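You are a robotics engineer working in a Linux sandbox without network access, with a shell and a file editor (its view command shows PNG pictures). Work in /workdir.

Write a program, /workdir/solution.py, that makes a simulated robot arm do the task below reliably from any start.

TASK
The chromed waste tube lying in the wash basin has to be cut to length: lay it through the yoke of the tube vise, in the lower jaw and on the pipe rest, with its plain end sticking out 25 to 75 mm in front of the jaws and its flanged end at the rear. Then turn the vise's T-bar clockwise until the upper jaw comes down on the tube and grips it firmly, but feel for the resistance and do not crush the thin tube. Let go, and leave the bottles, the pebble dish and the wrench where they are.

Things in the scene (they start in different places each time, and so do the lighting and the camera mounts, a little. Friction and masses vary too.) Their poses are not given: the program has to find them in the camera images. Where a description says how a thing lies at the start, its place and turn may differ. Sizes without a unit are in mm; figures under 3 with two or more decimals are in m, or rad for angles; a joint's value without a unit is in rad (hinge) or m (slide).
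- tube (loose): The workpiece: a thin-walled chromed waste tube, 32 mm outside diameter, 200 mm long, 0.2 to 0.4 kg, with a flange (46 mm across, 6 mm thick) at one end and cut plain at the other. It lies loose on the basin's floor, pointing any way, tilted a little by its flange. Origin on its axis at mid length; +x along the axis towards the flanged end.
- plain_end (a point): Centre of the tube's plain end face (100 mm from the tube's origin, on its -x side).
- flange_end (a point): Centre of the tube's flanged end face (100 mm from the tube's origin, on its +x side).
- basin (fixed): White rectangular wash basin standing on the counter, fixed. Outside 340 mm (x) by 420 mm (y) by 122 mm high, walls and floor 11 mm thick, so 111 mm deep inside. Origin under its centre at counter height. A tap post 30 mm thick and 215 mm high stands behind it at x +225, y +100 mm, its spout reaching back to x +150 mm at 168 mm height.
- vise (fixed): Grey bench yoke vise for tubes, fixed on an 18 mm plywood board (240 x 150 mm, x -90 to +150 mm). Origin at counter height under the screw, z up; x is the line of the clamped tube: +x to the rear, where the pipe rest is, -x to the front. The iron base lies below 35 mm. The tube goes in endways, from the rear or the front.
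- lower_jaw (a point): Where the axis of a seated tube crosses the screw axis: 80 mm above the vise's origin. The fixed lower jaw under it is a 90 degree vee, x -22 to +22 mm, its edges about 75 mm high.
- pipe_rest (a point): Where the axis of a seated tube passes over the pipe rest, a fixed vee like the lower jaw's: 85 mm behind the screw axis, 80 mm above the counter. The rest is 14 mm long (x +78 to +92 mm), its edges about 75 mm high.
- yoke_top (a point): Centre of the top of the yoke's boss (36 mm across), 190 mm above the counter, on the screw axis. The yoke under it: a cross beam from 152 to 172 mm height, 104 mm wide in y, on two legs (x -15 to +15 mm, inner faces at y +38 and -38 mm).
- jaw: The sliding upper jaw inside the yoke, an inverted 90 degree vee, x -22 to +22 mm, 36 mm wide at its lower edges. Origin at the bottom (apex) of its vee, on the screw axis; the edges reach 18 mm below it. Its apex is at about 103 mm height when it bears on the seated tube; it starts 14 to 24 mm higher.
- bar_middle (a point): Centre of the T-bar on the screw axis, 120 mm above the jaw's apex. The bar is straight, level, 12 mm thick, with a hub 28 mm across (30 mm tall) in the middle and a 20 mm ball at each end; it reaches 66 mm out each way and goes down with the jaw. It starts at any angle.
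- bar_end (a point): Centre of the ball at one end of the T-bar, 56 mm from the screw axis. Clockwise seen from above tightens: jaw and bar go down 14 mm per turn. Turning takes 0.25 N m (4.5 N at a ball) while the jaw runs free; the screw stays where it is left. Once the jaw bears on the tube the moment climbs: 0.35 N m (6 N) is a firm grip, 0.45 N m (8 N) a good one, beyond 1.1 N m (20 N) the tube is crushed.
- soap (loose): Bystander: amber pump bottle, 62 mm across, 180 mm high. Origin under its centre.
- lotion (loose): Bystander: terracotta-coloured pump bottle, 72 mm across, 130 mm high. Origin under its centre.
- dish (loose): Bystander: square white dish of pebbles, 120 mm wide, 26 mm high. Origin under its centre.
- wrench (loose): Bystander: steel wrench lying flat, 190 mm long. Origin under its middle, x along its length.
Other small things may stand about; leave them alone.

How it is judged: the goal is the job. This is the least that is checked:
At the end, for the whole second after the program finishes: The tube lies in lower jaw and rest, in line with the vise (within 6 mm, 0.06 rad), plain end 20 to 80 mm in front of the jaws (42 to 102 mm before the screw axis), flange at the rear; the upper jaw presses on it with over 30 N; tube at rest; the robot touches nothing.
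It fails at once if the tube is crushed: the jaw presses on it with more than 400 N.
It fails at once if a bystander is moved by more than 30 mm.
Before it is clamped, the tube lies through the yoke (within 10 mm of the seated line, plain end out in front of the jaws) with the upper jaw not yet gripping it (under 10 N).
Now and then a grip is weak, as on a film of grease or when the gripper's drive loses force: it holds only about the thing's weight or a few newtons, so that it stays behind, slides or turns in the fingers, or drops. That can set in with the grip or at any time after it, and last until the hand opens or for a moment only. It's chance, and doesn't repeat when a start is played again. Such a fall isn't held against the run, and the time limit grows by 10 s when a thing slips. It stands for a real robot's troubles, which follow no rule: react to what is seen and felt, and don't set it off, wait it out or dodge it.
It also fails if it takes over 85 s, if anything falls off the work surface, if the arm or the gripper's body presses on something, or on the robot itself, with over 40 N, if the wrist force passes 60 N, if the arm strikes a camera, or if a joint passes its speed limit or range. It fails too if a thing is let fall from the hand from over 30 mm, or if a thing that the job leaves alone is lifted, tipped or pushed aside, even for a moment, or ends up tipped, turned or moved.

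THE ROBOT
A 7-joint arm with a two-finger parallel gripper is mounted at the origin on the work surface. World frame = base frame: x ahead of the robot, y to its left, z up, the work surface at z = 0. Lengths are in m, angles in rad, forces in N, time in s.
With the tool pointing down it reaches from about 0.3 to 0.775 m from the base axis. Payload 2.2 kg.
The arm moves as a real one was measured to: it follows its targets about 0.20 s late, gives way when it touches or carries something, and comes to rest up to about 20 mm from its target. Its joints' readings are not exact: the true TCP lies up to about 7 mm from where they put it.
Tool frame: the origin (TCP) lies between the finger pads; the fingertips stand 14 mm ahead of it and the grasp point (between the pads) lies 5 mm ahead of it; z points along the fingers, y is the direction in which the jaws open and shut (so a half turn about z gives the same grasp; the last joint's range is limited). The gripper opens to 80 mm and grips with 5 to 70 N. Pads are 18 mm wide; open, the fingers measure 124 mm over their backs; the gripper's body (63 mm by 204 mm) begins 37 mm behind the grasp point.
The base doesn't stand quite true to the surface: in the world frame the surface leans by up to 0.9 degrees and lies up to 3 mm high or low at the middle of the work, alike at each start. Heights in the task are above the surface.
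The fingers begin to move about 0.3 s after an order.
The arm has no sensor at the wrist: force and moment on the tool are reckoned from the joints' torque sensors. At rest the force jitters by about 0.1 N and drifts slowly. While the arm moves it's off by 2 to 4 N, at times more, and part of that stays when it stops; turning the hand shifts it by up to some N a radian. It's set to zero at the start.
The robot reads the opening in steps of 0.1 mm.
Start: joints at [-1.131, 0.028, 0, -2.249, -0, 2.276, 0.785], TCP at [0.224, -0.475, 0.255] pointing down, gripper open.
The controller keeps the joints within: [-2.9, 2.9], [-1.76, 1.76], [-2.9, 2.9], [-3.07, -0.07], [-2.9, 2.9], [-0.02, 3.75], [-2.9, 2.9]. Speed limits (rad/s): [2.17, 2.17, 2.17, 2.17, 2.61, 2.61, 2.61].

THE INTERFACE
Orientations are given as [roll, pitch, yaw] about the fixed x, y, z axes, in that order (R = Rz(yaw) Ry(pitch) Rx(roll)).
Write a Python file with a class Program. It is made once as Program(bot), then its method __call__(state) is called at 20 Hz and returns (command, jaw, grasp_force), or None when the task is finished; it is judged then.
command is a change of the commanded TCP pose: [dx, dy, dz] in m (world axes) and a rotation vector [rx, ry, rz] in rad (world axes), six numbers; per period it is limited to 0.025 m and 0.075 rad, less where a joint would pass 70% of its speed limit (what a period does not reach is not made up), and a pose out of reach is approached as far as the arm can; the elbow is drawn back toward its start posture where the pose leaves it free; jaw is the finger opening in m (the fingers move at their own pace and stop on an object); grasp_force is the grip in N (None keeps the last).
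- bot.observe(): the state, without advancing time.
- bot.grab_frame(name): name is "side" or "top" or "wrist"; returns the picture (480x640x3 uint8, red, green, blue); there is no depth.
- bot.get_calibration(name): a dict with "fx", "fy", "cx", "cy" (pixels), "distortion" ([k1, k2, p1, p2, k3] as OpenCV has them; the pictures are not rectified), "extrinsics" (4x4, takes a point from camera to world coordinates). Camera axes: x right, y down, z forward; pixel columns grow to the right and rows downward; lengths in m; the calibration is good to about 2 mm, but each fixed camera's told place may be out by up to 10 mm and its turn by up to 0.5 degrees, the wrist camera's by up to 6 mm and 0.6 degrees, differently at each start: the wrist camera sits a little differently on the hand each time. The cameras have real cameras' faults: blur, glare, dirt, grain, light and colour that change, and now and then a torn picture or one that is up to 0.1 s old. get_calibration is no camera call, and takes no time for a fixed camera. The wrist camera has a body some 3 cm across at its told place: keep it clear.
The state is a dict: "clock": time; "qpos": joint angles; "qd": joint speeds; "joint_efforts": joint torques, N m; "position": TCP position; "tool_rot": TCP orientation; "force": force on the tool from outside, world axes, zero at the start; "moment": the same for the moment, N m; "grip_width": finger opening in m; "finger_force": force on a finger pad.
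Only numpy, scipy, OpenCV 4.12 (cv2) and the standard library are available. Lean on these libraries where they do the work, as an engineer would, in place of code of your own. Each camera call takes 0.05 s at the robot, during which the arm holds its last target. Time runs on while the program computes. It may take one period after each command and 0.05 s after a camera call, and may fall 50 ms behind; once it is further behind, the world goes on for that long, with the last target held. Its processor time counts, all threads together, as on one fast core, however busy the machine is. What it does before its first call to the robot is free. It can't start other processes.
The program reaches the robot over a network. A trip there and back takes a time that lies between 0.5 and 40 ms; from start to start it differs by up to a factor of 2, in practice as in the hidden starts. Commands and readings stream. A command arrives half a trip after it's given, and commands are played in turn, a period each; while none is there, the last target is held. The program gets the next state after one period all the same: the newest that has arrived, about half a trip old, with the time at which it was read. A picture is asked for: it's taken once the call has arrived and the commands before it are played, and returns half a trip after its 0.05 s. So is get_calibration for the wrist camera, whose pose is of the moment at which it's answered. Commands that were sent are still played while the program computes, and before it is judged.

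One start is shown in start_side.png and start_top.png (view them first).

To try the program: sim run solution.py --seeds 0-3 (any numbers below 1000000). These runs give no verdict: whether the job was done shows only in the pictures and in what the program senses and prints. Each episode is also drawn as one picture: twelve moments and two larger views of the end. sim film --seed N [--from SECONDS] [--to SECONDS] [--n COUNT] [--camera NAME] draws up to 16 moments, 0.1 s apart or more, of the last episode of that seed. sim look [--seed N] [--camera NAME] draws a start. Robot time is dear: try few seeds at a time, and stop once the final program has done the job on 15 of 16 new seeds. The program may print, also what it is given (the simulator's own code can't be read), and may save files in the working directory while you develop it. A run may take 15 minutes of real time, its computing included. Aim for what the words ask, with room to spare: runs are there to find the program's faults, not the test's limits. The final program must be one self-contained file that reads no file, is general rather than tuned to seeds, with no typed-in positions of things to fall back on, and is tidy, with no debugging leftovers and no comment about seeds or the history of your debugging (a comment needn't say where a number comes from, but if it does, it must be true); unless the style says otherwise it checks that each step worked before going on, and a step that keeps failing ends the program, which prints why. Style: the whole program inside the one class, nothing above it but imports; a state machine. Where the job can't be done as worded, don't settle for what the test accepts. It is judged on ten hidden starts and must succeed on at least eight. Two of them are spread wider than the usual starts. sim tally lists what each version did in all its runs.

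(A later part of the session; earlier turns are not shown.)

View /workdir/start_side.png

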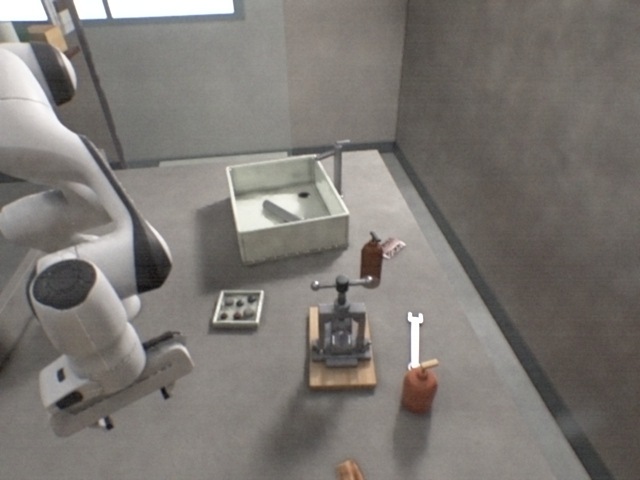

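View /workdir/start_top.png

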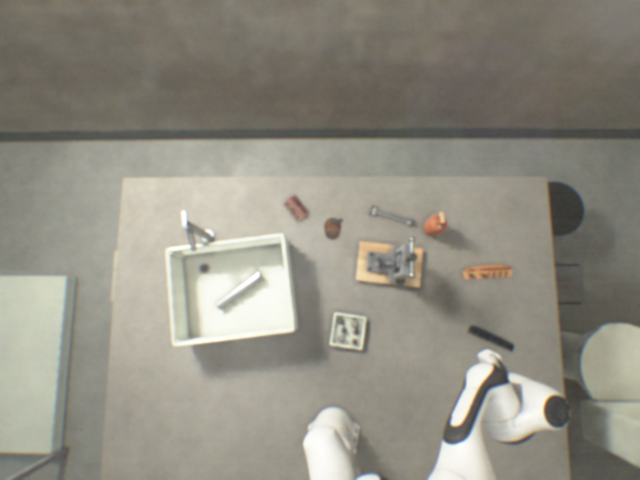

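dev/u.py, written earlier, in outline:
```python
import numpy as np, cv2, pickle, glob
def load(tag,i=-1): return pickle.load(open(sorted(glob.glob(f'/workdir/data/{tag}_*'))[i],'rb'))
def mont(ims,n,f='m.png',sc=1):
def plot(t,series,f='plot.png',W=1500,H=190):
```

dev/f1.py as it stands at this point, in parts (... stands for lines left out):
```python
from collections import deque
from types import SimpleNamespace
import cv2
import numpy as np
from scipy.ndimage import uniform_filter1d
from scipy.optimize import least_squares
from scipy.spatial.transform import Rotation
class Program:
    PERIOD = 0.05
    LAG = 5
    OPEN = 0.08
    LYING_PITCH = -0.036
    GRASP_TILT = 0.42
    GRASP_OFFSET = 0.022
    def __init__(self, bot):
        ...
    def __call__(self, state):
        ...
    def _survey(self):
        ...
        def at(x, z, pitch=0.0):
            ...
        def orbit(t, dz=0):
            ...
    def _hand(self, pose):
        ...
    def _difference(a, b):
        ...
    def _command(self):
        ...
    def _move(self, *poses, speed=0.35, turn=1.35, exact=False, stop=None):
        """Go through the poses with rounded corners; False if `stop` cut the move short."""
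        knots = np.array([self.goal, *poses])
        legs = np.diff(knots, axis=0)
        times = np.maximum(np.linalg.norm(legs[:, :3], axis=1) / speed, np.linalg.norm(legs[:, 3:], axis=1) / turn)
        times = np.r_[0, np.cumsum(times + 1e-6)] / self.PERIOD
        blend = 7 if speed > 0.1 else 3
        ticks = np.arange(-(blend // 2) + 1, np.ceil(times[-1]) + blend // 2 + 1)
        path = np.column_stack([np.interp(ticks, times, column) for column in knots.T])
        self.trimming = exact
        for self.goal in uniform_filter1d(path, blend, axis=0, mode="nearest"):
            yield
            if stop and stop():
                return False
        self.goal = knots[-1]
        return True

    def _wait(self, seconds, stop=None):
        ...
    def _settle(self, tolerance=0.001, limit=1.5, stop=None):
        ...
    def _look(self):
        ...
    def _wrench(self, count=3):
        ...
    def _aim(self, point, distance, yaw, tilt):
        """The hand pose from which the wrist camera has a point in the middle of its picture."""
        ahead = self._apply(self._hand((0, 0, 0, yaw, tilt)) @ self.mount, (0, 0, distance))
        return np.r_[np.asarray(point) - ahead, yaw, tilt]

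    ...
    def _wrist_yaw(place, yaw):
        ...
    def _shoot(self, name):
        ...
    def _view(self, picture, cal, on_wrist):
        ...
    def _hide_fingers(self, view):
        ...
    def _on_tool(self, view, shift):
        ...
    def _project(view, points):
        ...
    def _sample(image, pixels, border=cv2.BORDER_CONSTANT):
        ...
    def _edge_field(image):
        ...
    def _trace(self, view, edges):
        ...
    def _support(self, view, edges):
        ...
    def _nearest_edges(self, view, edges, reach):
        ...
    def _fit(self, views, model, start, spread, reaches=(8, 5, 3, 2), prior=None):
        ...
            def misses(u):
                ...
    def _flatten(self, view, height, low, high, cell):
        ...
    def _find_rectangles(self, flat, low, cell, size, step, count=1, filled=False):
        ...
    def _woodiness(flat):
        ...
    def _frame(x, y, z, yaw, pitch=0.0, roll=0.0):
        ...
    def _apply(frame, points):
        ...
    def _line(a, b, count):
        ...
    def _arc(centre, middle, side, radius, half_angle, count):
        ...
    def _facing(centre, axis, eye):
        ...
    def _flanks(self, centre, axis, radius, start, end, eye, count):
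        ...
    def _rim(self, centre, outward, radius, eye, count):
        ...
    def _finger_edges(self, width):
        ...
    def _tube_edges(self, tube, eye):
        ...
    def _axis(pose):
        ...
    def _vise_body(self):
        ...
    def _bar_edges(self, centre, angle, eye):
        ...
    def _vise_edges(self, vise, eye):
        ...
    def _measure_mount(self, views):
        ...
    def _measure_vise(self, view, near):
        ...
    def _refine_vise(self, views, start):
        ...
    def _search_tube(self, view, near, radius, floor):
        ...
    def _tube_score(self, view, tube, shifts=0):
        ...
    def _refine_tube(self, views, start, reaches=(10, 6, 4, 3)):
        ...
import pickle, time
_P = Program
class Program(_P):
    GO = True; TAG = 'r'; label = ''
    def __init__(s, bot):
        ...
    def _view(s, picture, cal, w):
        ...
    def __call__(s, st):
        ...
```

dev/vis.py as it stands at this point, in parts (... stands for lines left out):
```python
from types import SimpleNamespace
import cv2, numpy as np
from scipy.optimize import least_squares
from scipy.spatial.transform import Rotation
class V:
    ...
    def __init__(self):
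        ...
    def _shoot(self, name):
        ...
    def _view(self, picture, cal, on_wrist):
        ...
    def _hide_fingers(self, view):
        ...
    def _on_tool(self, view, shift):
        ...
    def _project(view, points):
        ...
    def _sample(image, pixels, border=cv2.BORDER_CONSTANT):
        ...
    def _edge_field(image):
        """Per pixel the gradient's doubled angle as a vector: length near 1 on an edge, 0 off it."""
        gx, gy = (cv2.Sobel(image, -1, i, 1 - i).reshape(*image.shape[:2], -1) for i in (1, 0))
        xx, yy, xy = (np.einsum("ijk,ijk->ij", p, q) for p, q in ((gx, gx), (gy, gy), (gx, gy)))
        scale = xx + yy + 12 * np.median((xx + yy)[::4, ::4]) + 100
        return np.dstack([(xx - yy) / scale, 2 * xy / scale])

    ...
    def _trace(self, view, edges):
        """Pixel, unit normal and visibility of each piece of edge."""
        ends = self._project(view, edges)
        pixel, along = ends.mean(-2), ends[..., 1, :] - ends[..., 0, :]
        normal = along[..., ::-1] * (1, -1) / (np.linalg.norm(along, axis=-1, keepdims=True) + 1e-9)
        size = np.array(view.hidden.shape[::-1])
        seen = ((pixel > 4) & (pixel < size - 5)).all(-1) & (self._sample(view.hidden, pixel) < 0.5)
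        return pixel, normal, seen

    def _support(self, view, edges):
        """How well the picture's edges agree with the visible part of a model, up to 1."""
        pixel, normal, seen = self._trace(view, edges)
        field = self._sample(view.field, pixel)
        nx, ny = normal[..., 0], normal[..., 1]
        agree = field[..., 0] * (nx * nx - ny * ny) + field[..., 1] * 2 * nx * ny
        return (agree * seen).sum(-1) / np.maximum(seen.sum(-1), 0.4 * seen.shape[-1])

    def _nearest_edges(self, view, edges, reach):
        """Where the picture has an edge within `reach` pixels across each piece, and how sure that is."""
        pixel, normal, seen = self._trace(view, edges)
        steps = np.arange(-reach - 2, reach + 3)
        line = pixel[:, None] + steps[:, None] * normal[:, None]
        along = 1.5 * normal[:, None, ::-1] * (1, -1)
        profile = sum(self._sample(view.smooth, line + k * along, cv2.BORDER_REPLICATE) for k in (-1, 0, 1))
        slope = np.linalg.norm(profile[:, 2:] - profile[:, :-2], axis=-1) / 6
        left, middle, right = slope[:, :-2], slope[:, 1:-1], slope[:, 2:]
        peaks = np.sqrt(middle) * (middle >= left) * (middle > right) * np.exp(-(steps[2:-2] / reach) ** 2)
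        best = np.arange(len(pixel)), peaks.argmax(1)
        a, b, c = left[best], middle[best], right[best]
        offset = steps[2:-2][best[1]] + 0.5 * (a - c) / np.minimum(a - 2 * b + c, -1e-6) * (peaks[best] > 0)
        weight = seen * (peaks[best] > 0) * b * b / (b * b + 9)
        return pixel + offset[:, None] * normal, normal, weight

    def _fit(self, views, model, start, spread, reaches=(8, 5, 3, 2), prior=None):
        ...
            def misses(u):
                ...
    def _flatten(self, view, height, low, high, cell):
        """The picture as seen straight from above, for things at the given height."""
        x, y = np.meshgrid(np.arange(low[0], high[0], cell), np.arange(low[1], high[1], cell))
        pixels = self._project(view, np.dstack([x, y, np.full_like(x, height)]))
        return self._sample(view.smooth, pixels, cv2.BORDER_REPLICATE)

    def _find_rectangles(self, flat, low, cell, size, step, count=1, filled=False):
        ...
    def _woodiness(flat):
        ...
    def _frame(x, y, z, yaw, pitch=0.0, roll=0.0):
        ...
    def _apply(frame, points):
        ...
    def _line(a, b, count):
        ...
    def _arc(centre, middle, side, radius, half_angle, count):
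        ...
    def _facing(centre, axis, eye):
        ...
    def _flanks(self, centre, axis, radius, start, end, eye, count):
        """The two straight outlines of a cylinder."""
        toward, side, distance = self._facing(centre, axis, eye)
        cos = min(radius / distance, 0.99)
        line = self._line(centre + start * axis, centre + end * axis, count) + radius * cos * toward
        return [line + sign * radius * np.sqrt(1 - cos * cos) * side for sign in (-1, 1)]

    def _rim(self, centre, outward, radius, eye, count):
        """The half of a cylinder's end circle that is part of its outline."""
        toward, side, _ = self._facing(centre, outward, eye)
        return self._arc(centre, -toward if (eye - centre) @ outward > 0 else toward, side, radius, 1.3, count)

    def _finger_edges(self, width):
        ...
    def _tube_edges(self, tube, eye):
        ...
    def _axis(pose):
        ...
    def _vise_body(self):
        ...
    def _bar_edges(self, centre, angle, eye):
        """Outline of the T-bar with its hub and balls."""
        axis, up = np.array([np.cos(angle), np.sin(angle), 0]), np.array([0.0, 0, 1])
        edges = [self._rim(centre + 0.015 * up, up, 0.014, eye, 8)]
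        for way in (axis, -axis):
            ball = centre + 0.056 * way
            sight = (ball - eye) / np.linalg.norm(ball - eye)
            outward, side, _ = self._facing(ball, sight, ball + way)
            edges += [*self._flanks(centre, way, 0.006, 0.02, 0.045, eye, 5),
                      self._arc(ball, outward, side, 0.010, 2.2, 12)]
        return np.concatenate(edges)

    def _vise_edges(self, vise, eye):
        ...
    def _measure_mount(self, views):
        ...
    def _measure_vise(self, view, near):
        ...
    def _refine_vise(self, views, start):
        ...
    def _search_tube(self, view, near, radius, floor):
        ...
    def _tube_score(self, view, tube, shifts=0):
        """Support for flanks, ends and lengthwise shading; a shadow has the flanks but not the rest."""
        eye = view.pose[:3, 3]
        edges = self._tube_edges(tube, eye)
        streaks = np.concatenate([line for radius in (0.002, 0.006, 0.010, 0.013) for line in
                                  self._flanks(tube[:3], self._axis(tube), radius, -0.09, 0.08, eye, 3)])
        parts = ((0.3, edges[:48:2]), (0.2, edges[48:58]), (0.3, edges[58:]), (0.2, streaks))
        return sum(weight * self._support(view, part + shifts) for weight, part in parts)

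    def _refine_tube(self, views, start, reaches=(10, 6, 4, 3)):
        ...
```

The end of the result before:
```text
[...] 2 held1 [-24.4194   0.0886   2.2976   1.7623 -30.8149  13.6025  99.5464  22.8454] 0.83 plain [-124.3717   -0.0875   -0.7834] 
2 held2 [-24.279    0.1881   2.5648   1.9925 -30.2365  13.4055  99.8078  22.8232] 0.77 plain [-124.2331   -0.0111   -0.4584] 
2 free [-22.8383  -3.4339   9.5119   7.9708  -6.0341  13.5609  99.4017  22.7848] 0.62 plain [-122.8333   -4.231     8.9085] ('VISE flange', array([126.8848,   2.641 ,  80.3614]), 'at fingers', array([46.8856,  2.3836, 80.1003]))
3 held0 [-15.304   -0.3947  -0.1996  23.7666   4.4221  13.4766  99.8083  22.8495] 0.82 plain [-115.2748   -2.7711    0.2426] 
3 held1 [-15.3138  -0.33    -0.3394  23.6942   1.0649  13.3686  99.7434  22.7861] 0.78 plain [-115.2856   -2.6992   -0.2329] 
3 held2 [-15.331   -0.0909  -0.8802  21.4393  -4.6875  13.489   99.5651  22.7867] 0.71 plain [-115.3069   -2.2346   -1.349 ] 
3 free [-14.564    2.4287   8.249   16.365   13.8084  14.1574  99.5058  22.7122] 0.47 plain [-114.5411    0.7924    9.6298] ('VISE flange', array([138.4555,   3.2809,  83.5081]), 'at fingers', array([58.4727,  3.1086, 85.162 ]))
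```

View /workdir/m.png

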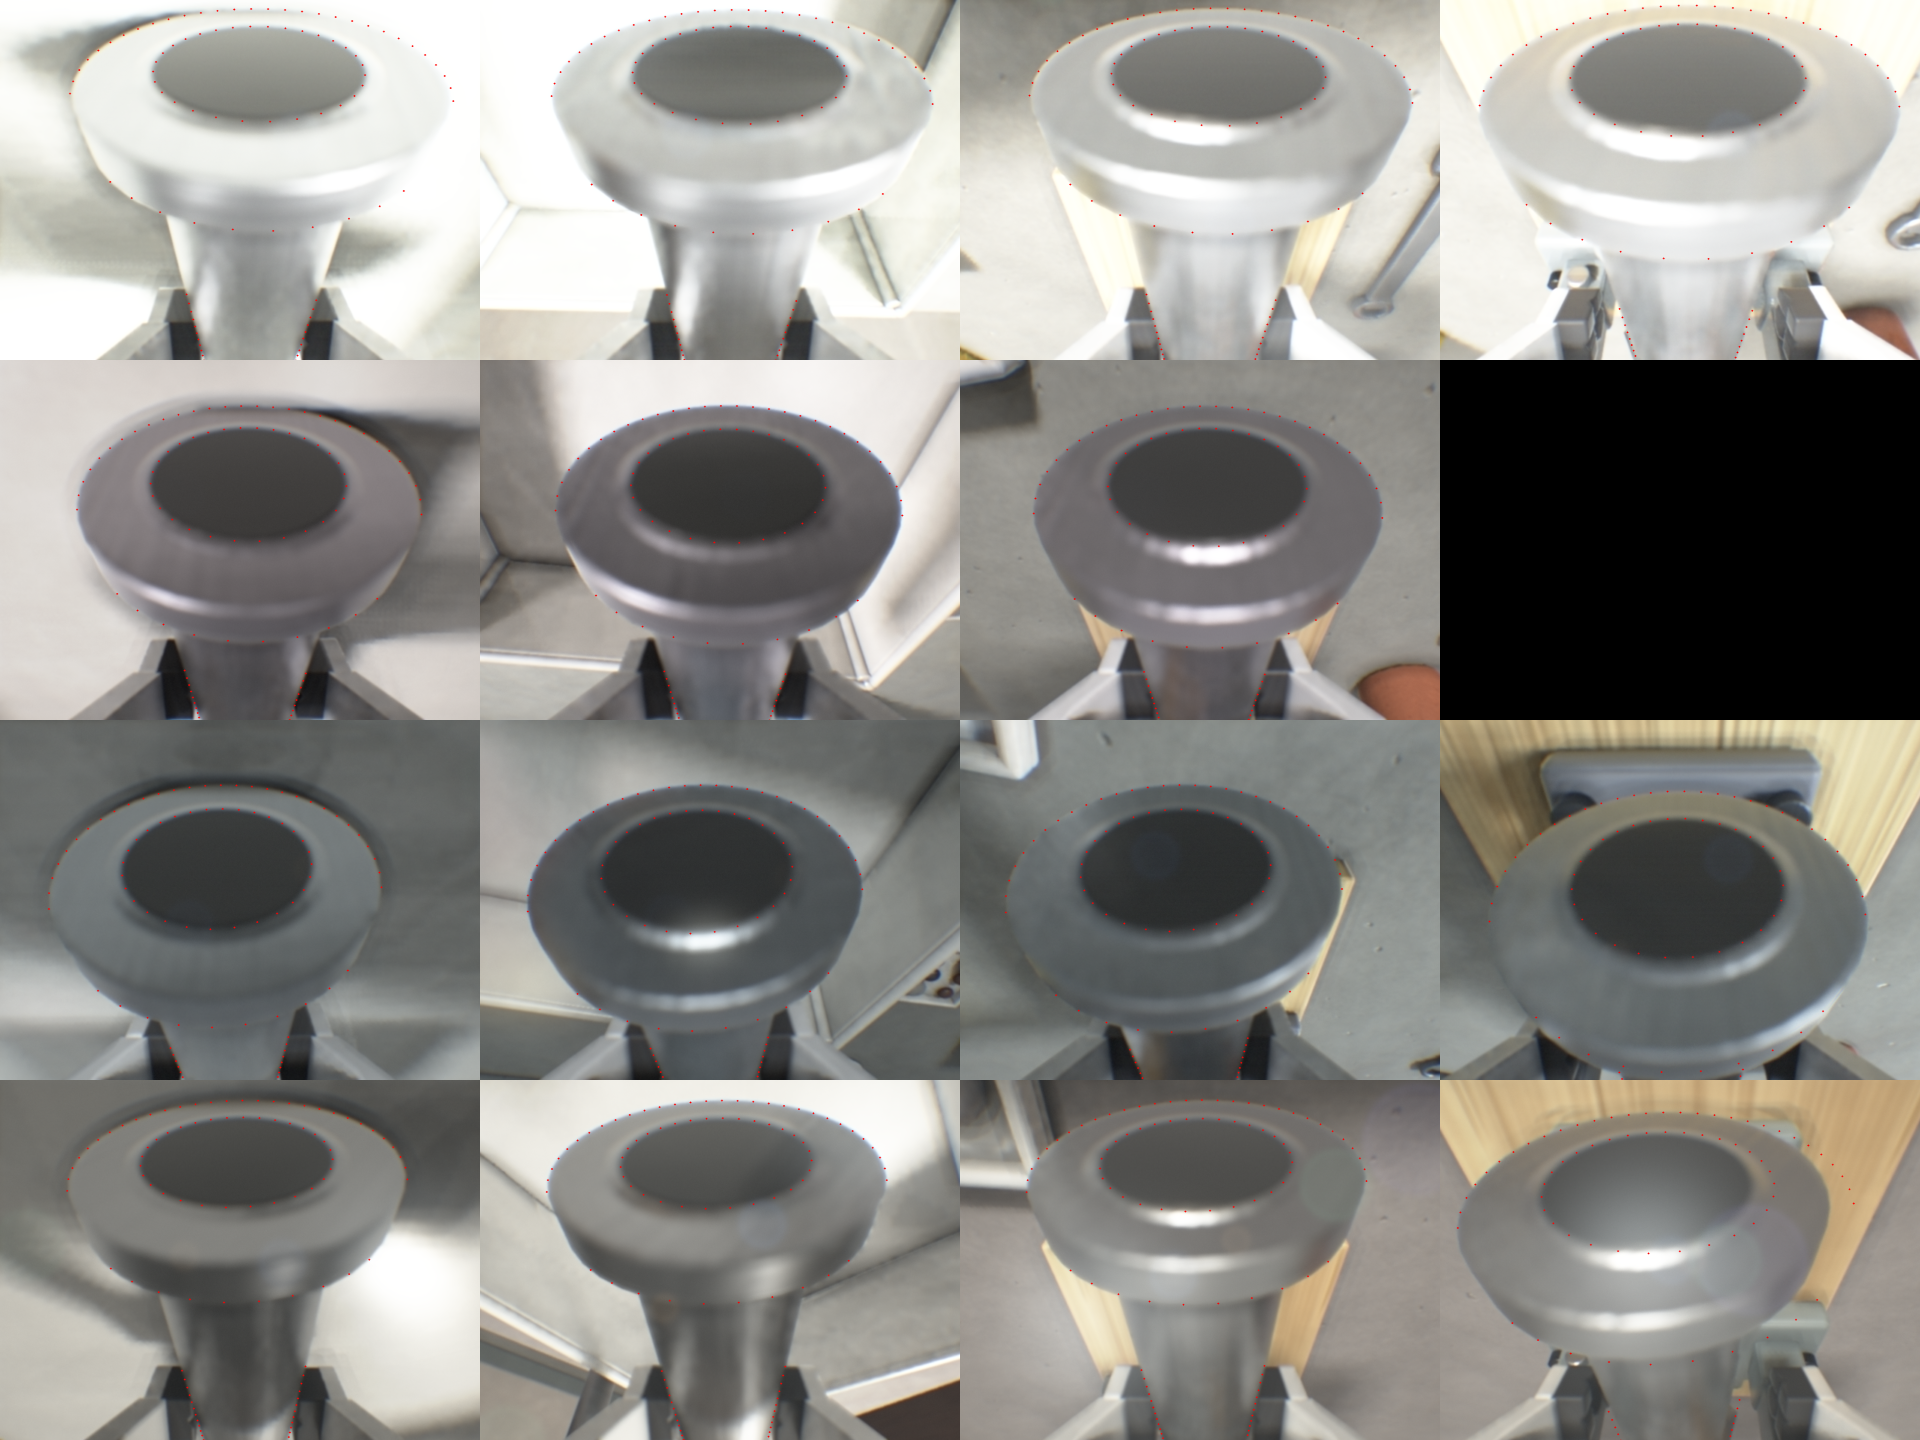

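```bash
cd /workdir; mkdir -p looks; for s in $(seq 12 51); do for c in top wrist; do f=$(sim look --seed $s --camera $c | sed 's/picture: //'); mv $f looks/${c}_$s.png; done; done; cd dev; cat > t6.py <<'E'
from u import *; from vis import *
P=V(); d=load('p1'); S={s['name']:s for s in d['shots']}
X=[];ims=[]
for s in range(12,52):
    v=P._view(cv2.imread(f'../looks/wrist_{s}.png')[...,::-1].copy(),S['v0']['c'],True); x,sc=P._measure_mount([v]); X.append(np.r_[x*1e3,sc])
    top=P._view(cv2.imread(f'../looks/top_{s}.png')[...,::-1].copy(),S['top']['c'],False)
    low,high=np.array([.2,-.6]),np.array([.9,.75])
    b=P._find_rectangles(P._woodiness(P._flatten(top,.018,low,high,.005)),low,.005,(.24,.15),np.radians(4))[0]
    ba=P._find_rectangles(P._flatten(top,.122,low,high,.005),low,.005,(.34,.42),np.radians(3))[0]
    F=P._frame(b[1],b[2],0,b[3]); x,y=np.meshgrid(np.arange(-.15,.45,.002),np.arange(.22,-.22,-.002))
    im=P._sample(top.image,P._project(top,P._apply(F,np.dstack([x-.03,y,x*0+.09])))).astype(np.uint8)
    cv2.rectangle(im,(75+77,110-51),(75+120,110+51),(0,255,0)); cv2.circle(im,(75+136,110),8,(0,255,0)); cv2.putText(im,f'{s} {b[0]:.2f} {ba[0]:.2f} {b[3]:.2f}',(0,12),0,.45,(255,0,0)); ims.append(im)
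X=np.array(X); print(X.mean(0),X.std(0),X.min(0),X.max(0)); print(np.sort(np.linalg.norm(X[:,:3]-X[:,:3].mean(0),axis=1)))
mont(ims,6)
E
python3 t6.py; cat > t7.py <<'E'
from u import *
from scipy.optimize import least_squares
from scipy.spatial.transform import Rotation as R
def fk(q):
    T=np.eye(4)
    for a,d,al,t in zip([0,0,0,.0825,-.0825,0,.088],[.333,0,.316,0,.384,0,.107+.0984],np.array([0,-1,1,1,-1,1,1])*np.pi/2,np.r_[q[:6],q[6]-np.pi/4]):
        c,s,ca,sa=np.cos(t),np.sin(t),np.cos(al),np.sin(al)
        T=T@np.array([[c,-s,0,a],[s*ca,c*ca,-sa,-d*sa],[s*sa,c*sa,ca,d*ca],[0,0,0,1]])
    return T
L=load('r')['log']; print(fk(L[300]['qpos'])[:3,3],L[300]['position'])
for r in (.5,.62,.72):
  for z in (.03,.22):
    o=[]
    for y in (-2.3,-1.5,1.5,3.5):
        Rt=R.from_euler('xyz',(np.pi,.39,y))
        q=least_squares(lambda q:np.r_[fk(q)[:3,3]-(r,0,z),(R.from_matrix(fk(q)[:3,:3])*Rt.inv()).as_rotvec(),q[2]],[0,.4,0,-2,0,2.4,.785-y]).x
        o.append((q[6]-.785+y)/np.sin(y)/.39)
    print(r,z,np.round(o,2))
for i in range(4):
    L=load('r',i)['log']; qd=np.array([l['qd'] for l in L]); print(np.abs(qd).max(0),[L[j]['clock'] for j in np.abs(qd).argmax(0)[[0,6]]])
L=load('p1')['log']; c=np.array([l['cp'] for l in L]); p=np.array([l['position'] for l in L]); dc=np.diff(c,axis=0); dp=np.diff(p,axis=0)
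for ax in range(3):
    A=np.column_stack([dc[16-k:len(dc)-k,ax] for k in range(16)]); print(np.round(np.cumsum(np.linalg.solve(A.T@A+1e-6*np.eye(16),A.T@dp[16:,ax])),2))
E
python3 t7.py
```

View /workdir/m.png

```text
[-0.2819  0.6512  4.5306  0.8594] [2.8359 2.3848 2.8478 0.0643] [-5.4731 -4.2406 -0.9614  0.6902] [4.058  5.3152 8.9132 0.9369]
[1.8449 1.8467 1.9305 2.1187 3.2674 3.3072 3.3154 3.5745 3.6906 3.7391 3.7461 3.7917 3.8102 3.9106 4.0456 4.154  4.2238 4.3514 4.3703 4.5856 4.6525 4.7269 4.7626 4.7788
 4.7999 4.8109 4.961  5.1584 5.3034 5.3114 5.3459 5.4973 5.5151 5.6163 6.0211 6.2545 6.3676 6.4942 6.6202 7.1332]
[0.5218 0.3049 0.0393] [0.5219 0.305  0.0391]
0.5 0.03 [ 4.47  1.93  1.93 -4.39]
0.5 0.22 [1.95 1.12 1.13 3.04]
0.62 0.03 [3.01 1.4  1.4  6.99]
0.62 0.22 [1.6  0.91 0.92 2.35]
0.72 0.03 [2.01 1.   1.   3.53]
0.72 0.22 [1.24 0.68 0.68 1.71]
[0.6904 0.6243 0.7072 0.6518 1.1248 1.0464 1.1181] [5.1833, 11.8417]
[0.5844 0.6005 0.2769 1.0243 1.3982 1.0518 1.5244] [4.9583, 5.1083]
[0.4082 0.6636 0.3312 0.9815 1.4972 1.1319 1.6016] [8.9, 5.6583]
[0.4068 0.668  0.4985 0.4126 1.3654 1.3022 1.8223] [5.2667, 21.2]
[ 0.14 -0.02  0.01  0.02  0.15  0.33  0.54  0.77  0.93  1.    1.04  1.06  1.07  0.98  0.86  0.98]
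[ 0.04  0.08  0.01 -0.02  0.14  0.33  0.59  0.9   1.12  1.26  1.31  1.27  1.27  1.16  0.75  0.99]
[ 0.04 -0.   -0.01  0.03  0.17  0.44  0.72  0.96  1.09  1.13  1.12  1.11  1.09  1.06  1.06  1.03]
```

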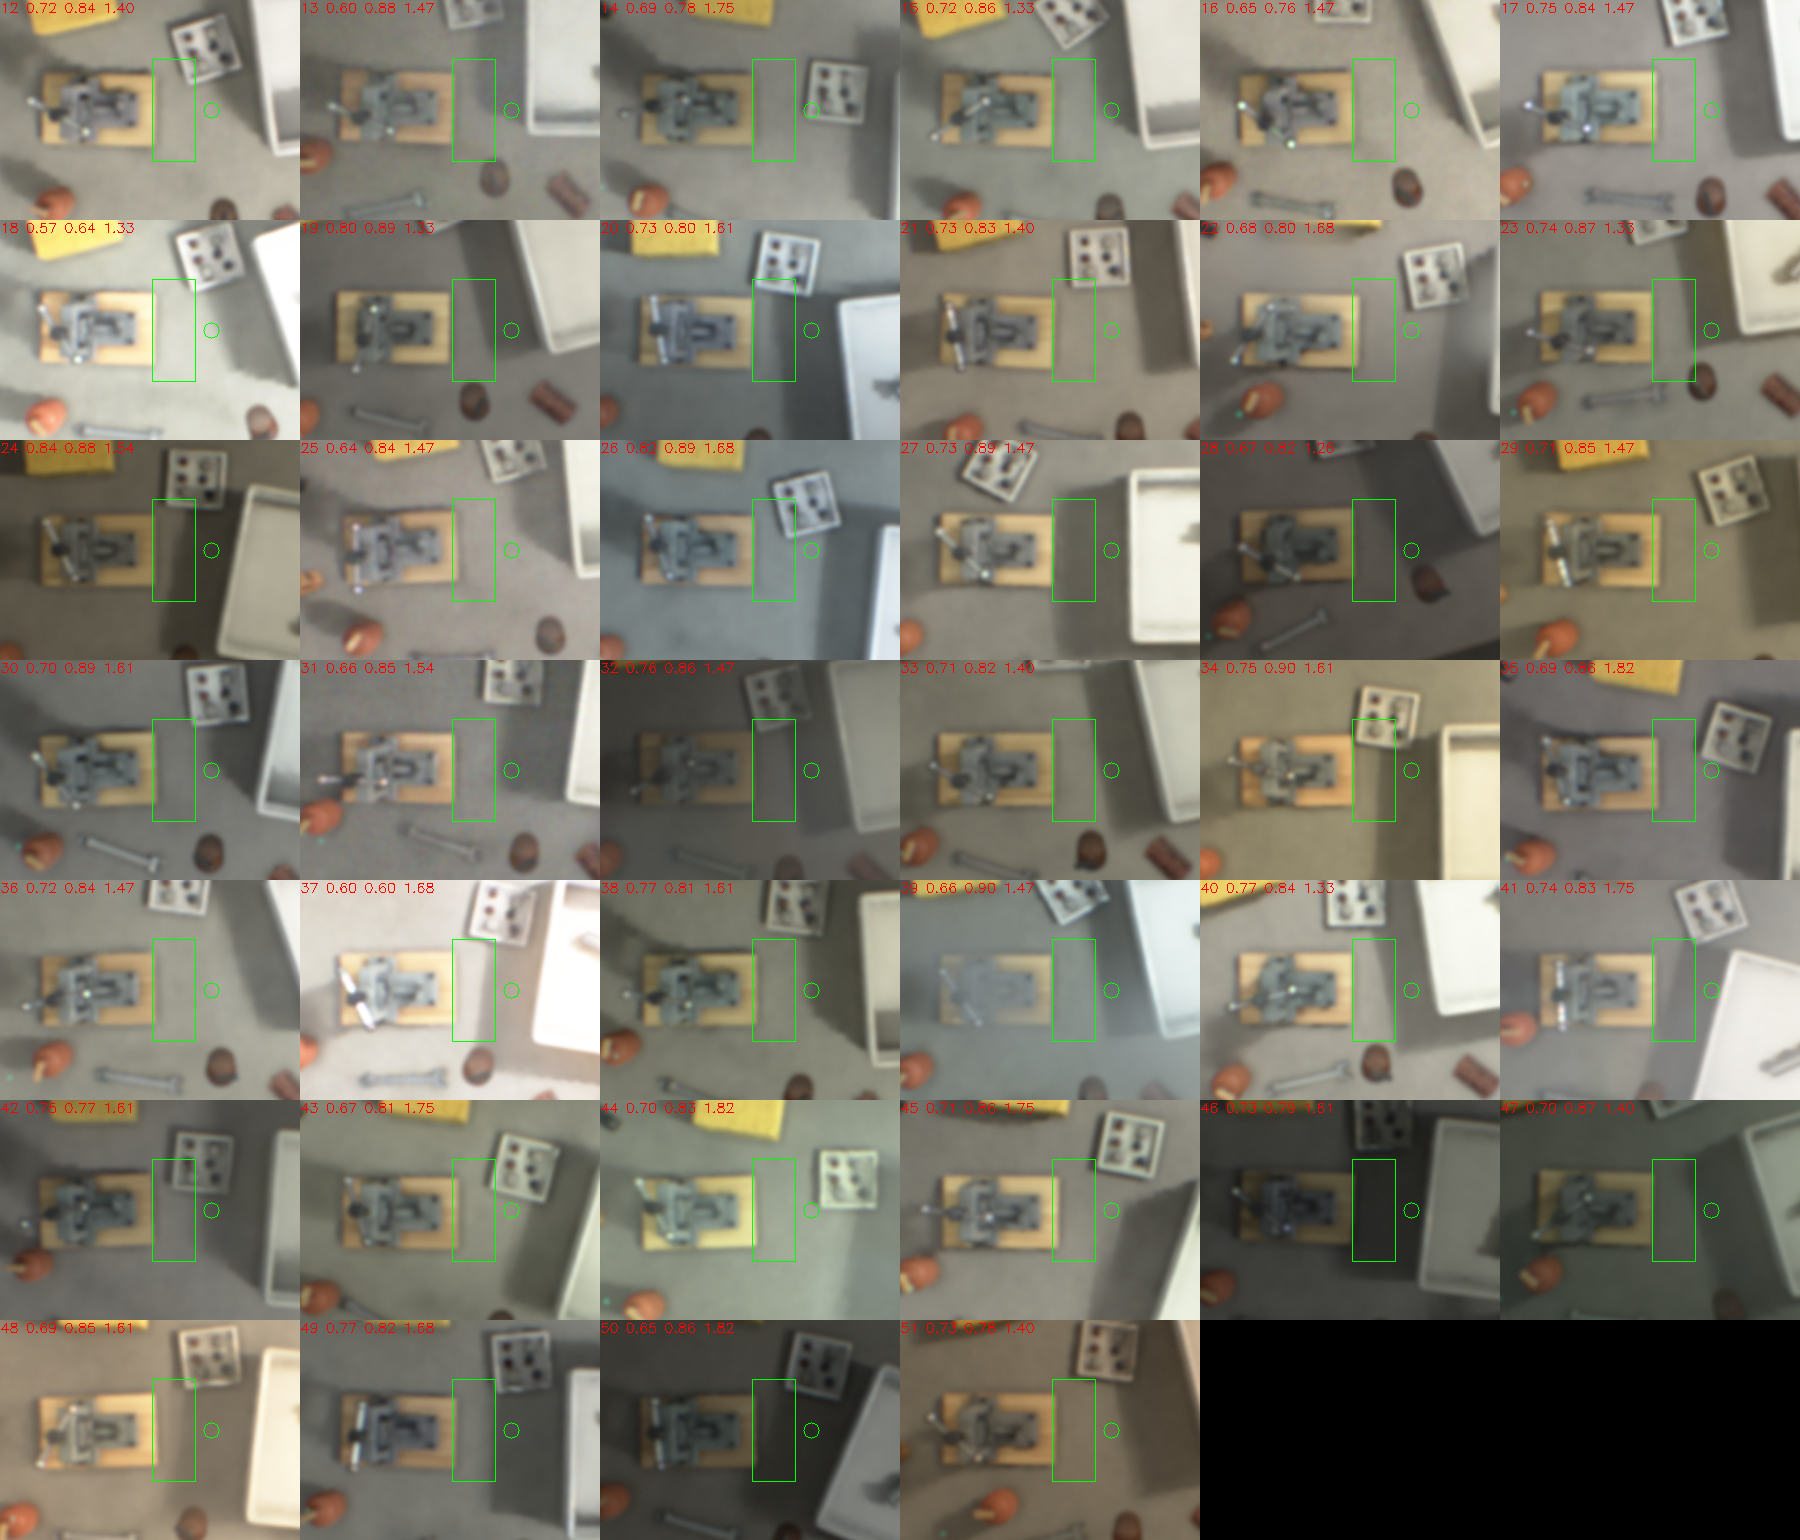

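```bash
cd /workdir; cat > solution.py <<'E'
from collections import Counter, deque
from types import SimpleNamespace

import cv2
import numpy as np
from scipy.ndimage import uniform_filter1d
from scipy.optimize import least_squares
from scipy.spatial.transform import Rotation


class Program:
    """Takes the waste tube from the basin, lays it through the yoke vise and clamps it.

    A state machine: each state is a generator that yields once per control period and
    returns the next state, or None to end the program.

        locate > find_vise > measure_seat > find_tube > grasp > lift > carry > insert
               > release > inspect > run_down > tighten > check

    put_down, nudge and find_bar are the ways back from an awkward lie, a slip or a lost T-bar.

    A hand pose is (x, y, z, yaw, tilt); a positive tilt leans the hand toward its camera.
    A tube pose is (x, y, z, yaw, pitch); a negative pitch has the flange high.
    """

    PERIOD = 0.05
    LAG = 5                   # periods by which the arm follows its goal
    OPEN = 0.08
    GRIP = 60.0

    LYING_PITCH = -0.036      # of a tube that rests on its flange and its plain end
    BASIN_FLOOR = 0.011
    SEAT_HEIGHT = 0.080       # of a seated tube's axis
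    JAW_END = 0.022           # from the screw axis to either end of the jaws
    JAW_SHUT = 0.103          # height of the upper jaw's apex on a seated tube
    BAR_ABOVE_JAW = 0.120
    BALL_LEVER = 0.056
    THREAD = 0.014 / (2 * np.pi)

    GRASP_TILT = 0.42         # the hand leans toward the flange, which keeps the wrist off the T-bar
    GRASP_OFFSET = 0.024      # from the tube's middle toward the flange
    GRASP_DEPTH = 0.003       # of the tube's axis beyond the TCP
    CARRY_HEIGHT = 0.21       # above basin and bottles
    ENTRY_PITCH = -0.14       # raises the hand over what stands behind the vise
    STICK_OUT = 0.044
    GOOD_MOMENT = 0.47
    PUSH_ANGLE = 0.38         # about the screw, from the T-bar back to the fingers that push it

    def __init__(self, bot):
        cv2.setNumThreads(1)
        self.bot = bot
        self.jaw = self.OPEN
        self.trim = np.zeros(6)
        self.trimming = False
        self.work_point = np.zeros(3)
        self.mount_shift = np.zeros(3)
        self.forces, self.pad_forces, self.tools = deque(maxlen=6), deque(maxlen=5), deque(maxlen=3)
        self.attempts = Counter()
        self.hand_points = self._hand_points()
        self.routine = None

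    def __call__(self, state):
        self.state = state
        roll, pitch, yaw = state["tool_rot"]
        self.tool = self._frame(*state["position"], yaw, pitch, roll)
        self.tools.append(self.tool)
        self.forces.append(np.array(state["force"]))
        self.pad_forces.append(state["finger_force"])
        if self.routine is None:
            self.goal = np.r_[state["position"], yaw, pitch]
            self.sent = self.tool
            self.goals = deque([self.tool] * self.LAG, maxlen=self.LAG)
            self.routine = self._locate()
        if np.linalg.norm(self._force()) > 40:
            return self._fail("the hand has run into something")
        while True:
            try:
                next(self.routine)
                return self._command(), self.jaw, self.GRIP
            except StopIteration as finished:
                if finished.value is None:
                    return None
                self.routine = finished.value()

    def _retry(self, next_state, reason, limit=3):
        self.attempts[reason] += 1
        if self.attempts[reason] > limit:
            return self._fail(reason)
        print(f"{self.state['clock']:.1f} s: {reason}; trying again")
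        return next_state

    def _fail(self, reason):
        print(f"{self.state['clock']:.1f} s: giving up: {reason}")
        return None

    # ------------------------------------------------------------------ states: survey

    def _locate(self):
        """Rough places of basin, vise board and bottles, from a fixed camera."""
        self.mount = np.linalg.inv(self.tool) @ np.array(self.bot.get_calibration("wrist")["extrinsics"])
        low, high, cell = np.array([0.2, -0.75]), np.array([0.9, 0.75]), 0.005
        basins, boards = [], []
        for name in ("top", "side", "top"):
            view = self._shoot(name)
            if not basins:
                self.bottles = self._find_bottles(view, low, high, cell)
            rim = self._flatten(view, 0.122, low, high, cell)
            wood = self._woodiness(self._flatten(view, 0.018, low, high, cell))
            basins += self._find_rectangles(rim, low, cell, (0.34, 0.42), np.radians(3))
            boards += self._find_rectangles(wood, low, cell, (0.24, 0.15), np.radians(4))
            yield
            if min(max(basins)[0], max(boards)[0]) > 0.5:
                break
        if min(max(basins)[0], max(boards)[0]) < 0.3:
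            return self._fail("basin and vise do not both show in the fixed cameras")
        _, x, y, yaw = max(basins)
        self.basin = np.array([x, y, 0, self._nearest(yaw, np.arctan2(y, x), np.pi)])
        self.board = np.array(max(boards)[1:])
        self.lost_at = None
        yield from self._move(self.goal + (0.02, 0.02, 0.09, 0.3, 0))
        return self._find_vise

    def _find_vise(self):
        """From above: the wrist camera's place on the hand, then the vise and its T-bar."""
        toward_basin = self.basin[:2] - self.board[:2]
        yaw = self._nearest(self.board[2], np.arctan2(toward_basin[1], toward_basin[0]), np.pi)
        height = 0.35 + 0.025 * self.attempts.total()
        self.overhead = self._aim((*self.board[:2], 0.1), height, self._wrist_yaw(self.board, yaw), -0.2)
        yield from self._move(self.overhead)
        view = yield from self._look()
        shift, score = self._measure_mount(view)
        if score < 0.4:
            return self._retry(self._find_vise, "the fingertips do not show in the wrist camera")
        view.pose[:3, 3] += self.tool[:3, :3] @ (shift - self.mount_shift)
        self.mount_shift = shift
        self.vise, self.bar, score = self._measure_vise(view)
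        if score < 0.35:
            return self._retry(self._find_vise, "the vise does not show from above")
        self.basin[:2] += self._apply(self._frame(*self.vise), (0.03, 0, 0))[:2] - self.board[:2]
        self.board[:2] = self._apply(self._frame(*self.vise), (0.03, 0, 0))[:2]
        return self._measure_seat

    def _measure_seat(self):
        """The jaws from close by, with the hand held as when inserting, so that the arm's errors cancel."""
        yaw = self._wrist_yaw(self.vise, self.vise[3])
        self.behind = np.r_[self._apply(self._frame(*self.vise[:4]), (0.135, 0, 0.18)), yaw, self.GRASP_TILT]
        yield from self._move(self.behind + (0, 0, 0.13, 0, -0.2), self.behind)
        view = yield from self._look()
        jaw = self.bar[2] - self.vise[2] - self.BAR_ABOVE_JAW
        start = np.r_[self.vise[:4], 0, 0, jaw]
        start[:3] += self._best_shift(view, self._jaw_edges(start)[::2], self._grid([0.0135] * 3, 0.0015))
        fit, score = self._fit(view, lambda x, eye: self._jaw_edges(x), start,
                               (0.01, 0.01, 0.01, 0.05, 0.015, 0.015, 0.005), (6, 4, 3, 2))
        if score < 0.4 or abs(fit[6] - jaw) > 0.007:
            yield from self._move(self.behind + (0, 0, 0.16, 0, -0.2))
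            return self._retry(self._find_vise, "the jaws do not show from behind")
        self.seat, self.seat_frame = fit[:6], self._frame(*fit[:6])
        self.jaw_gap = fit[6] - self.JAW_SHUT
        return self._find_tube

    def _find_tube(self):
        """Look into the basin and, after a fall, first where the tube was lost."""
        self.jaw = self.OPEN
        spots = [self.basin[:2]]
        if self.lost_at is not None and not self._in_basin(self.lost_at, 0.03):
            between = (self.basin[:2] + self.seat[:2]) / 2
            spots = [self.lost_at[:2], self.basin[:2], between, self.seat[:2]]
        elif self.lost_at is not None:
            spots.append(self.lost_at[:2])
        for spot in spots:
            is_basin = np.array_equal(spot, self.basin[:2])
            yaw = np.clip(self.goal[3], *(np.arctan2(spot[1], spot[0]) + np.array([-0.3, 1.6])))
            pose = self._aim((*spot, 0.03), (0.38 if is_basin else 0.44) + 0.01 * self.attempts.total(), yaw, -0.15)
            rise = np.r_[self.goal[:2], max(self.goal[2], 0.25 if is_basin else 0.32), self.goal[3:]]
            yield from self._move(rise, pose)
            view = yield from self._look()
            if is_basin:
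                self._measure_basin(view)
            self.tube, score = self._search_tube(view, spot, is_basin and self.lost_at is None)
            if score > 0.4:
                return self._grasp
        return self._retry(self._find_tube, "the tube is not to be seen", 2)

    # ------------------------------------------------------------------ states: picking

    def _grasp(self):
        """Take a close look at the tube, choose a grasp and close the fingers on it."""
        plan = self._plan_grasp()
        in_basin = self._in_basin(self.tube)
        yaw = plan.pose[3] if plan else self._wrist_yaw(self.tube, self.tube[3], np.pi)
        near_vise = np.linalg.norm(self.tube[:2] - self.seat[:2]) < 0.2
        height = 0.15 if in_basin else 0.27 if near_vise else 0.2
        ahead = 0.04 * np.array([np.cos(yaw), np.sin(yaw), 0])
        above = np.r_[self.tube[:3] + ahead + (0, 0, height), yaw, 0.05]
        yield from self._move((above + self.goal) / 2 * (1, 1, 0, 1, 1) + (0, 0, max(above[2] + 0.07, self.goal[2]), 0, 0), above)
        view = yield from self._look()
        self.tube, score = self._match_tube(view, [self.tube], 0.014, 0.014, in_basin and self.lost_at is None)
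        if score < 0.4:
            return self._retry(self._find_tube, "the tube is not where it was seen")
        plan = self._plan_grasp()
        if plan is None:
            return self._fail("the tube lies where the hand cannot get at it")
        if abs(plan.pose[3] - yaw) > 1:
            yield from self._move(self.goal + (0, 0, 0.07, 0, 0))
            return self._retry(self._grasp, "the grasp has to be made the other way round")
        bumped = self._pushed(14)
        yield from self._move(plan.pose + (0, 0, height - 0.03, 0, 0), plan.pose + (0, 0, 0.025, 0, 0),
                              speed=0.22, stop=bumped)
        if not (yield from self._move(plan.pose, speed=0.04, exact=True, stop=bumped)):
            yield from self._back_off((0, 0, 0.15))
            return self._retry(self._find_tube, "the hand met something on its way down")
        yield from self._settle(0.0025, 0.8)
        self.jaw = 0.0
        yield from self._wait(1.3, stop=lambda: np.median(self.pad_forces) > 0.8 * self.GRIP)
        if not self._holding() or np.median(self.pad_forces) < 0.5 * self.GRIP:
            yield from self._let_go()
            return self._retry(self._find_tube, "the fingers have no good hold of the tube")
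        self.lay, self.lost_at = plan.lay, None
        return self._lift if plan.final else self._put_down

    def _lift(self):
        """Raise the tube and see that it came along and sits properly in the fingers."""
        lifted = np.r_[self.goal[:2], self.CARRY_HEIGHT, self.goal[3:]]
        if not (yield from self._move(lifted, speed=0.25, stop=self._empty)):
            return self._lost()
        view = yield from self._look()
        if self._empty():
            return self._lost()
        self.held, score = self._measure_held(view)
        miss = np.abs(self.held - self._nominal_hold())
        if score < 0.4 or (miss > (0.013, 0.004, 0.009, 0.08, 0.08)).any() or not self._firm():
            return self._retry(self._put_down, "the tube has slipped in the fingers")
        return self._carry

    def _put_down(self):
        """Lay the held tube in the basin, to take it afresh."""
        low = self._in_basin(self.goal) and self.goal[2] < 0.06
        height = self.goal[2] + 0.018 if low else self.CARRY_HEIGHT + 0.01
        path = [np.r_[pose[:2], height, pose[3:]] for pose in (self.goal, self.lay)] + [self.lay + (0, 0, 0.018, 0, 0)]
        if not (yield from self._move(*path, speed=0.2, stop=self._empty)):
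            return self._lost()
        yield from self._wait(0.25)
        yield from self._move(self.lay - (0, 0, 0.003, 0, 0), speed=0.04, stop=self._pushed(7))
        yield from self._let_go()
        self.attempts["put down"] += 1
        return self._find_tube if self.attempts["put down"] < 5 else self._fail("the tube cannot be taken properly")

    def _lost(self):
        self.lost_at = self.tool[:3, 3].copy()
        return self._retry(self._find_tube, "the tube has slipped out of the fingers")

    # ------------------------------------------------------------------ states: laying the tube in

    def _carry(self):
        """Round the T-bar to just behind the jaws."""
        pitch = self.ENTRY_PITCH
        path = (self._carry_pose(0.09, self.CARRY_HEIGHT, pitch), self._carry_pose(0.045, 0.175, pitch),
                self._carry_pose(0.042, self._entry_height() + 0.012, pitch))
        if not (yield from self._move(*path, speed=0.3, stop=self._empty)):
            return self._lost()
        return self._insert

    def _insert(self):
        """Measure the tube in the fingers, then feed it through the middle of the opening and lower it."""
        view = yield from self._look()
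        if self._empty():
            return self._lost()
        self.held, score = self._measure_held(view)
        if score < 0.4:
            yield from self._move(self.goal + (0, 0, 0.08, 0, 0), speed=0.2)
            yield from self._move(self.goal + np.r_[0.05 * self.seat_frame[:3, 0], 0, 0], speed=0.2)
            return self._retry(self._put_down, "the tube has slipped in the fingers")
        reach = 0.1 - self.held[:3] @ self._axis(self.held)
        end = np.clip(reach - self.JAW_END - self.STICK_OUT, 0.056, 0.062) - reach
        aside, up = 0.003 * np.array(((0, 0), (0, 1), (0, -1), (1, 0), (-1, 0)))[self.attempts["the tube catches on the jaws"]]
        height = self._entry_height() + up
        self.work_point = (self.held[:3] - 0.1 * self._axis(self.held)) * (1, -1, -1)
        yield from self._move(self._carry_pose(0.030, height, self.ENTRY_PITCH, aside), speed=0.03, exact=True)
        yield from self._settle(0.0015, 1.0)
        caught, pressed = self._pushed(7, self.seat_frame[:3, 0]), self._pushed(16)

        def stop():
            return caught() or pressed() or self._empty()

        through = (yield from self._move(self._carry_pose(0.012, height, -0.11, aside), speed=0.02, exact=True, stop=stop))
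        if through:
            # The fingers clear the pipe rest while the rear is raised, and come down in front of it.
            through = yield from self._move(self._carry_pose(-0.022, height, -0.07), self._carry_pose(0.066 - reach, height - 0.001, -0.055),
                                            speed=0.045, exact=True, stop=stop)
        if through:
            yield from self._move(self._carry_pose(end, self.SEAT_HEIGHT + 0.002, 0), speed=0.025, exact=True, stop=stop)
        self.work_point = np.zeros(3)
        plain_end = self._in_seat(self._apply(self.tool, (self.held[:3] - 0.1 * self._axis(self.held)) * (1, -1, -1)))[0]
        if self._empty() and plain_end > self.JAW_END - 0.008:
            yield from self._back_off(0.03 * self.seat_frame[:3, 0] + (0, 0, 0.05))
            return self._lost()
        if self._empty() or plain_end < -0.03:
            return self._release
        yield from self._back_off((0.042 - plain_end) * self.seat_frame[:3, 0] + (0, 0, 0.004), speed=0.06)
        return self._retry(self._insert, "the tube catches on the jaws", 4)

    def _release(self):
        """Lower the tube until the vees carry it, open the fingers and draw the hand back."""
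        if self._holding():
            yield from self._move(self.goal - (0, 0, 0.007, 0, 0), speed=0.02, stop=self._pushed(5))
        self.jaw = 0.06
        yield from self._wait(1.2, stop=lambda: self.state["grip_width"] > 0.052)
        self.trim[:] = 0
        yield from self._move(self.goal + np.r_[0.02 * self.seat_frame[:3, 0] + (0, 0, 0.045), 0, 0], self.behind, speed=0.2)
        self.jaw = self.OPEN
        return self._inspect

    def _inspect(self):
        """Only a tube that lies in both vees, sticking out far enough, gets clamped."""
        lie = self._measure_lie((yield from self._look()))
        if lie.seated:
            return self._run_down
        if lie.entered and lie.stick_out < self.STICK_OUT:
            self.lie = lie
            return self._retry(self._nudge, "the tube is not far enough in")
        self.lost_at = self._apply(self.seat_frame, (0.15, 0, 0))
        return self._retry(self._find_tube, "the tube does not lie in the vise", 2)

    def _nudge(self):
        """Push the tube on along the vees, with the shut fingers against its flange."""
        def pose(flange_x, height):
            return np.r_[self._apply(self.seat_frame, (flange_x + 0.009, 0, height)), self.behind[3], 0]

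        self.jaw = 0.0
        x, _, height = self.lie.flange
        yield from self._move(pose(x + 0.02, 0.2), pose(x + 0.02, height + 0.02), speed=0.2)
        yield from self._move(pose(x + 0.008, height), speed=0.04, exact=True)
        flange_x = 0.2 - self.JAW_END - self.STICK_OUT
        yield from self._move(pose(flange_x, self.SEAT_HEIGHT), speed=0.035, exact=True, stop=self._pushed(16))
        yield from self._wait(0.3)
        yield from self._back_off(0.02 * self.seat_frame[:3, 0], speed=0.1)
        yield from self._move(self.goal + (0, 0, 0.08, 0, 0), self.behind, speed=0.2)
        self.jaw = self.OPEN
        return self._inspect

    # ------------------------------------------------------------------ states: clamping

    def _run_down(self):
        """Wind the jaw down to just above the tube: the shut fingers circle behind the T-bar."""
        self.jaw = 0.0
        self.meeting = self.bar[3] - self.jaw_gap / self.THREAD
        last = min(self.meeting + 1.5, self.bar[3])
        self.angle = self.bar[3] + 1.2
        yaw = self._nearest(last + np.pi / 2, self._turning_range()[1] - np.pi / 2, np.pi)
        start = self._circle_pose(0.046, yaw)
        rise = np.r_[self.goal[:2], start[2] + 0.07, self.goal[3:]]
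        yield from self._move(rise, start + (0, 0, 0.06, 0, 0))
        yield from self._wait(0.2)
        if not (yield from self._move(start, speed=0.08, exact=True, stop=self._pushed(10))):
            yield from self._back_off((0, 0, 0.08))
            return self._retry(self._find_bar, "the fingers came down on the T-bar")
        self.lead = 0.018
        pushed = yield from self._push_bar(
            0.046, 1.3, False, lambda: self.angle - self.PUSH_ANGLE < last or np.median(self.pad_forces) > 8)
        if not pushed:
            yield from self._leave_bar()
            return self._retry(self._find_bar, "the fingers have lost the T-bar")
        return self._tighten

    def _tighten(self):
        """Push the ball with the fingers' flat side, turning with it, until the moment is that of a good grip."""
        square = self._nearest(self.angle - self.PUSH_ANGLE + np.pi / 2, self.goal[3], np.pi)
        if abs(square - self.goal[3]) > 0.4 or np.median(self.pad_forces) > 8:
            self.angle += 0.3
            square = self._nearest(square + 0.3, self._turning_range()[1] - np.pi / 2, np.pi)
            yield from self._move(self._circle_pose(0.051, self.goal[4 - 1]), self._circle_pose(0.051, square), speed=0.1)
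            self.lead = 0.012
        pushed = yield from self._push_bar(
            0.051, 0.6, True, lambda: self._moment() > self.GOOD_MOMENT or self.angle < self.meeting - 2.5)
        self.peak_moment = self._moment()
        early = self.angle - self.PUSH_ANGLE - self.meeting
        yield from self._leave_bar()
        if not pushed:
            return self._retry(self._find_bar, "the fingers have lost the T-bar")
        if self.peak_moment < self.GOOD_MOMENT:
            return self._fail("the jaw has gone down without meeting the tube")
        if early > 2.5:
            return self._fail("the screw went stiff with the jaw still above the tube")
        return self._check

    def _find_bar(self):
        """Measure the T-bar again, and from its height how far the jaw has yet to go."""
        self.jaw = self.OPEN
        yield from self._move(self.overhead)
        _, bar, score = self._measure_vise((yield from self._look()))
        if score < 0.3:
            return self._retry(self._find_bar, "the T-bar does not show")
        self.jaw_gap -= self.bar[2] - bar[2]
        self.bar = bar
        return self._run_down

    def _check(self):
        """A last look: the clamped tube must still lie as it should."""
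        self.jaw = self.OPEN
        yield from self._move(np.r_[self.behind[:2], self.goal[2], self.behind[3], 0.2], self.behind)
        lie = self._measure_lie((yield from self._look()))
        if not lie.seated:
            return self._fail("the clamped tube does not lie as it should")
        print(f"{self.state['clock']:.1f} s: done: clamped with {self.peak_moment:.2f} N m, "
              f"the plain end {1000 * lie.stick_out:.0f} mm in front of the jaws")
        return None

    # ------------------------------------------------------------------ pushing the T-bar

    def _moment(self):
        """Moment on the screw with the fingers square behind a ball; the pad force is the mean of two pads."""
        return 2 * np.median(self.pad_forces) * self.BALL_LEVER

    def _turning_range(self):
        return np.arctan2(self.bar[1], self.bar[0]) + np.pi / 4 + np.array([-2.6, 2.6])

    def _circle_pose(self, radius, yaw):
        """The hand on its circle about the screw, at the height the bar has by then."""
        sunk = np.clip((self.bar[3] + self.PUSH_ANGLE - self.angle) * self.THREAD, 0, max(self.jaw_gap, 0))
        return np.r_[self.bar[:3] + (radius * np.cos(self.angle), radius * np.sin(self.angle), -sunk - 0.003), yaw, 0]

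    def _push_bar(self, radius, rate, turn_hand, done):
        """Push clockwise until `done`; False if the bar is lost or stuck.

        The arm is soft, so the goal is kept a bounded lead ahead of where the hand is read to be.
        That holds the fingers on their circle and also bounds the force they can exert.
        """
        self.trimming = False
        angles, outward, upward = deque([self.angle] * self.LAG, maxlen=self.LAG), 0.0, 0.0
        touched, stalled = self.angle, 0.0
        while not done():
            spoke = self.tool[:3, 3] - self.bar[:3]
            self.angle = self._nearest(np.arctan2(spoke[1], spoke[0]), self.angle)
            speed = (angles[0] - self.angle) / (self.LAG * self.PERIOD)
            angles.append(self.angle)
            touched = self.angle if self.state["finger_force"] > 0.5 else touched
            stalled = stalled + self.PERIOD if speed < 0.05 else 0.0
            if touched - self.angle > 1.7 or stalled > 3:
                return False
            self.lead = np.clip(self.lead + np.clip(0.001 * (rate - speed), -0.001, 0.0008), 0.005, 0.040)
            yaw = self.goal[3]
            if turn_hand:
                square = self._nearest(self.angle - self.PUSH_ANGLE - 0.25 * rate + np.pi / 2, yaw, np.pi)
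                yaw = max(np.clip(square, yaw - 0.06, yaw + 0.02), self._turning_range()[0])
            goal = self._circle_pose(radius, yaw)
            inside = radius - np.hypot(*spoke[:2])
            outward = np.clip(outward + 0.07 * inside, -0.012, 0.012)
            upward = np.clip(upward + 0.08 * (goal[2] - self.tool[2, 3]), -0.012, 0.012)
            goal[:3] += self._apply(self._frame(0, 0, 0, self.angle), (outward + 0.3 * inside, -self.lead, upward))
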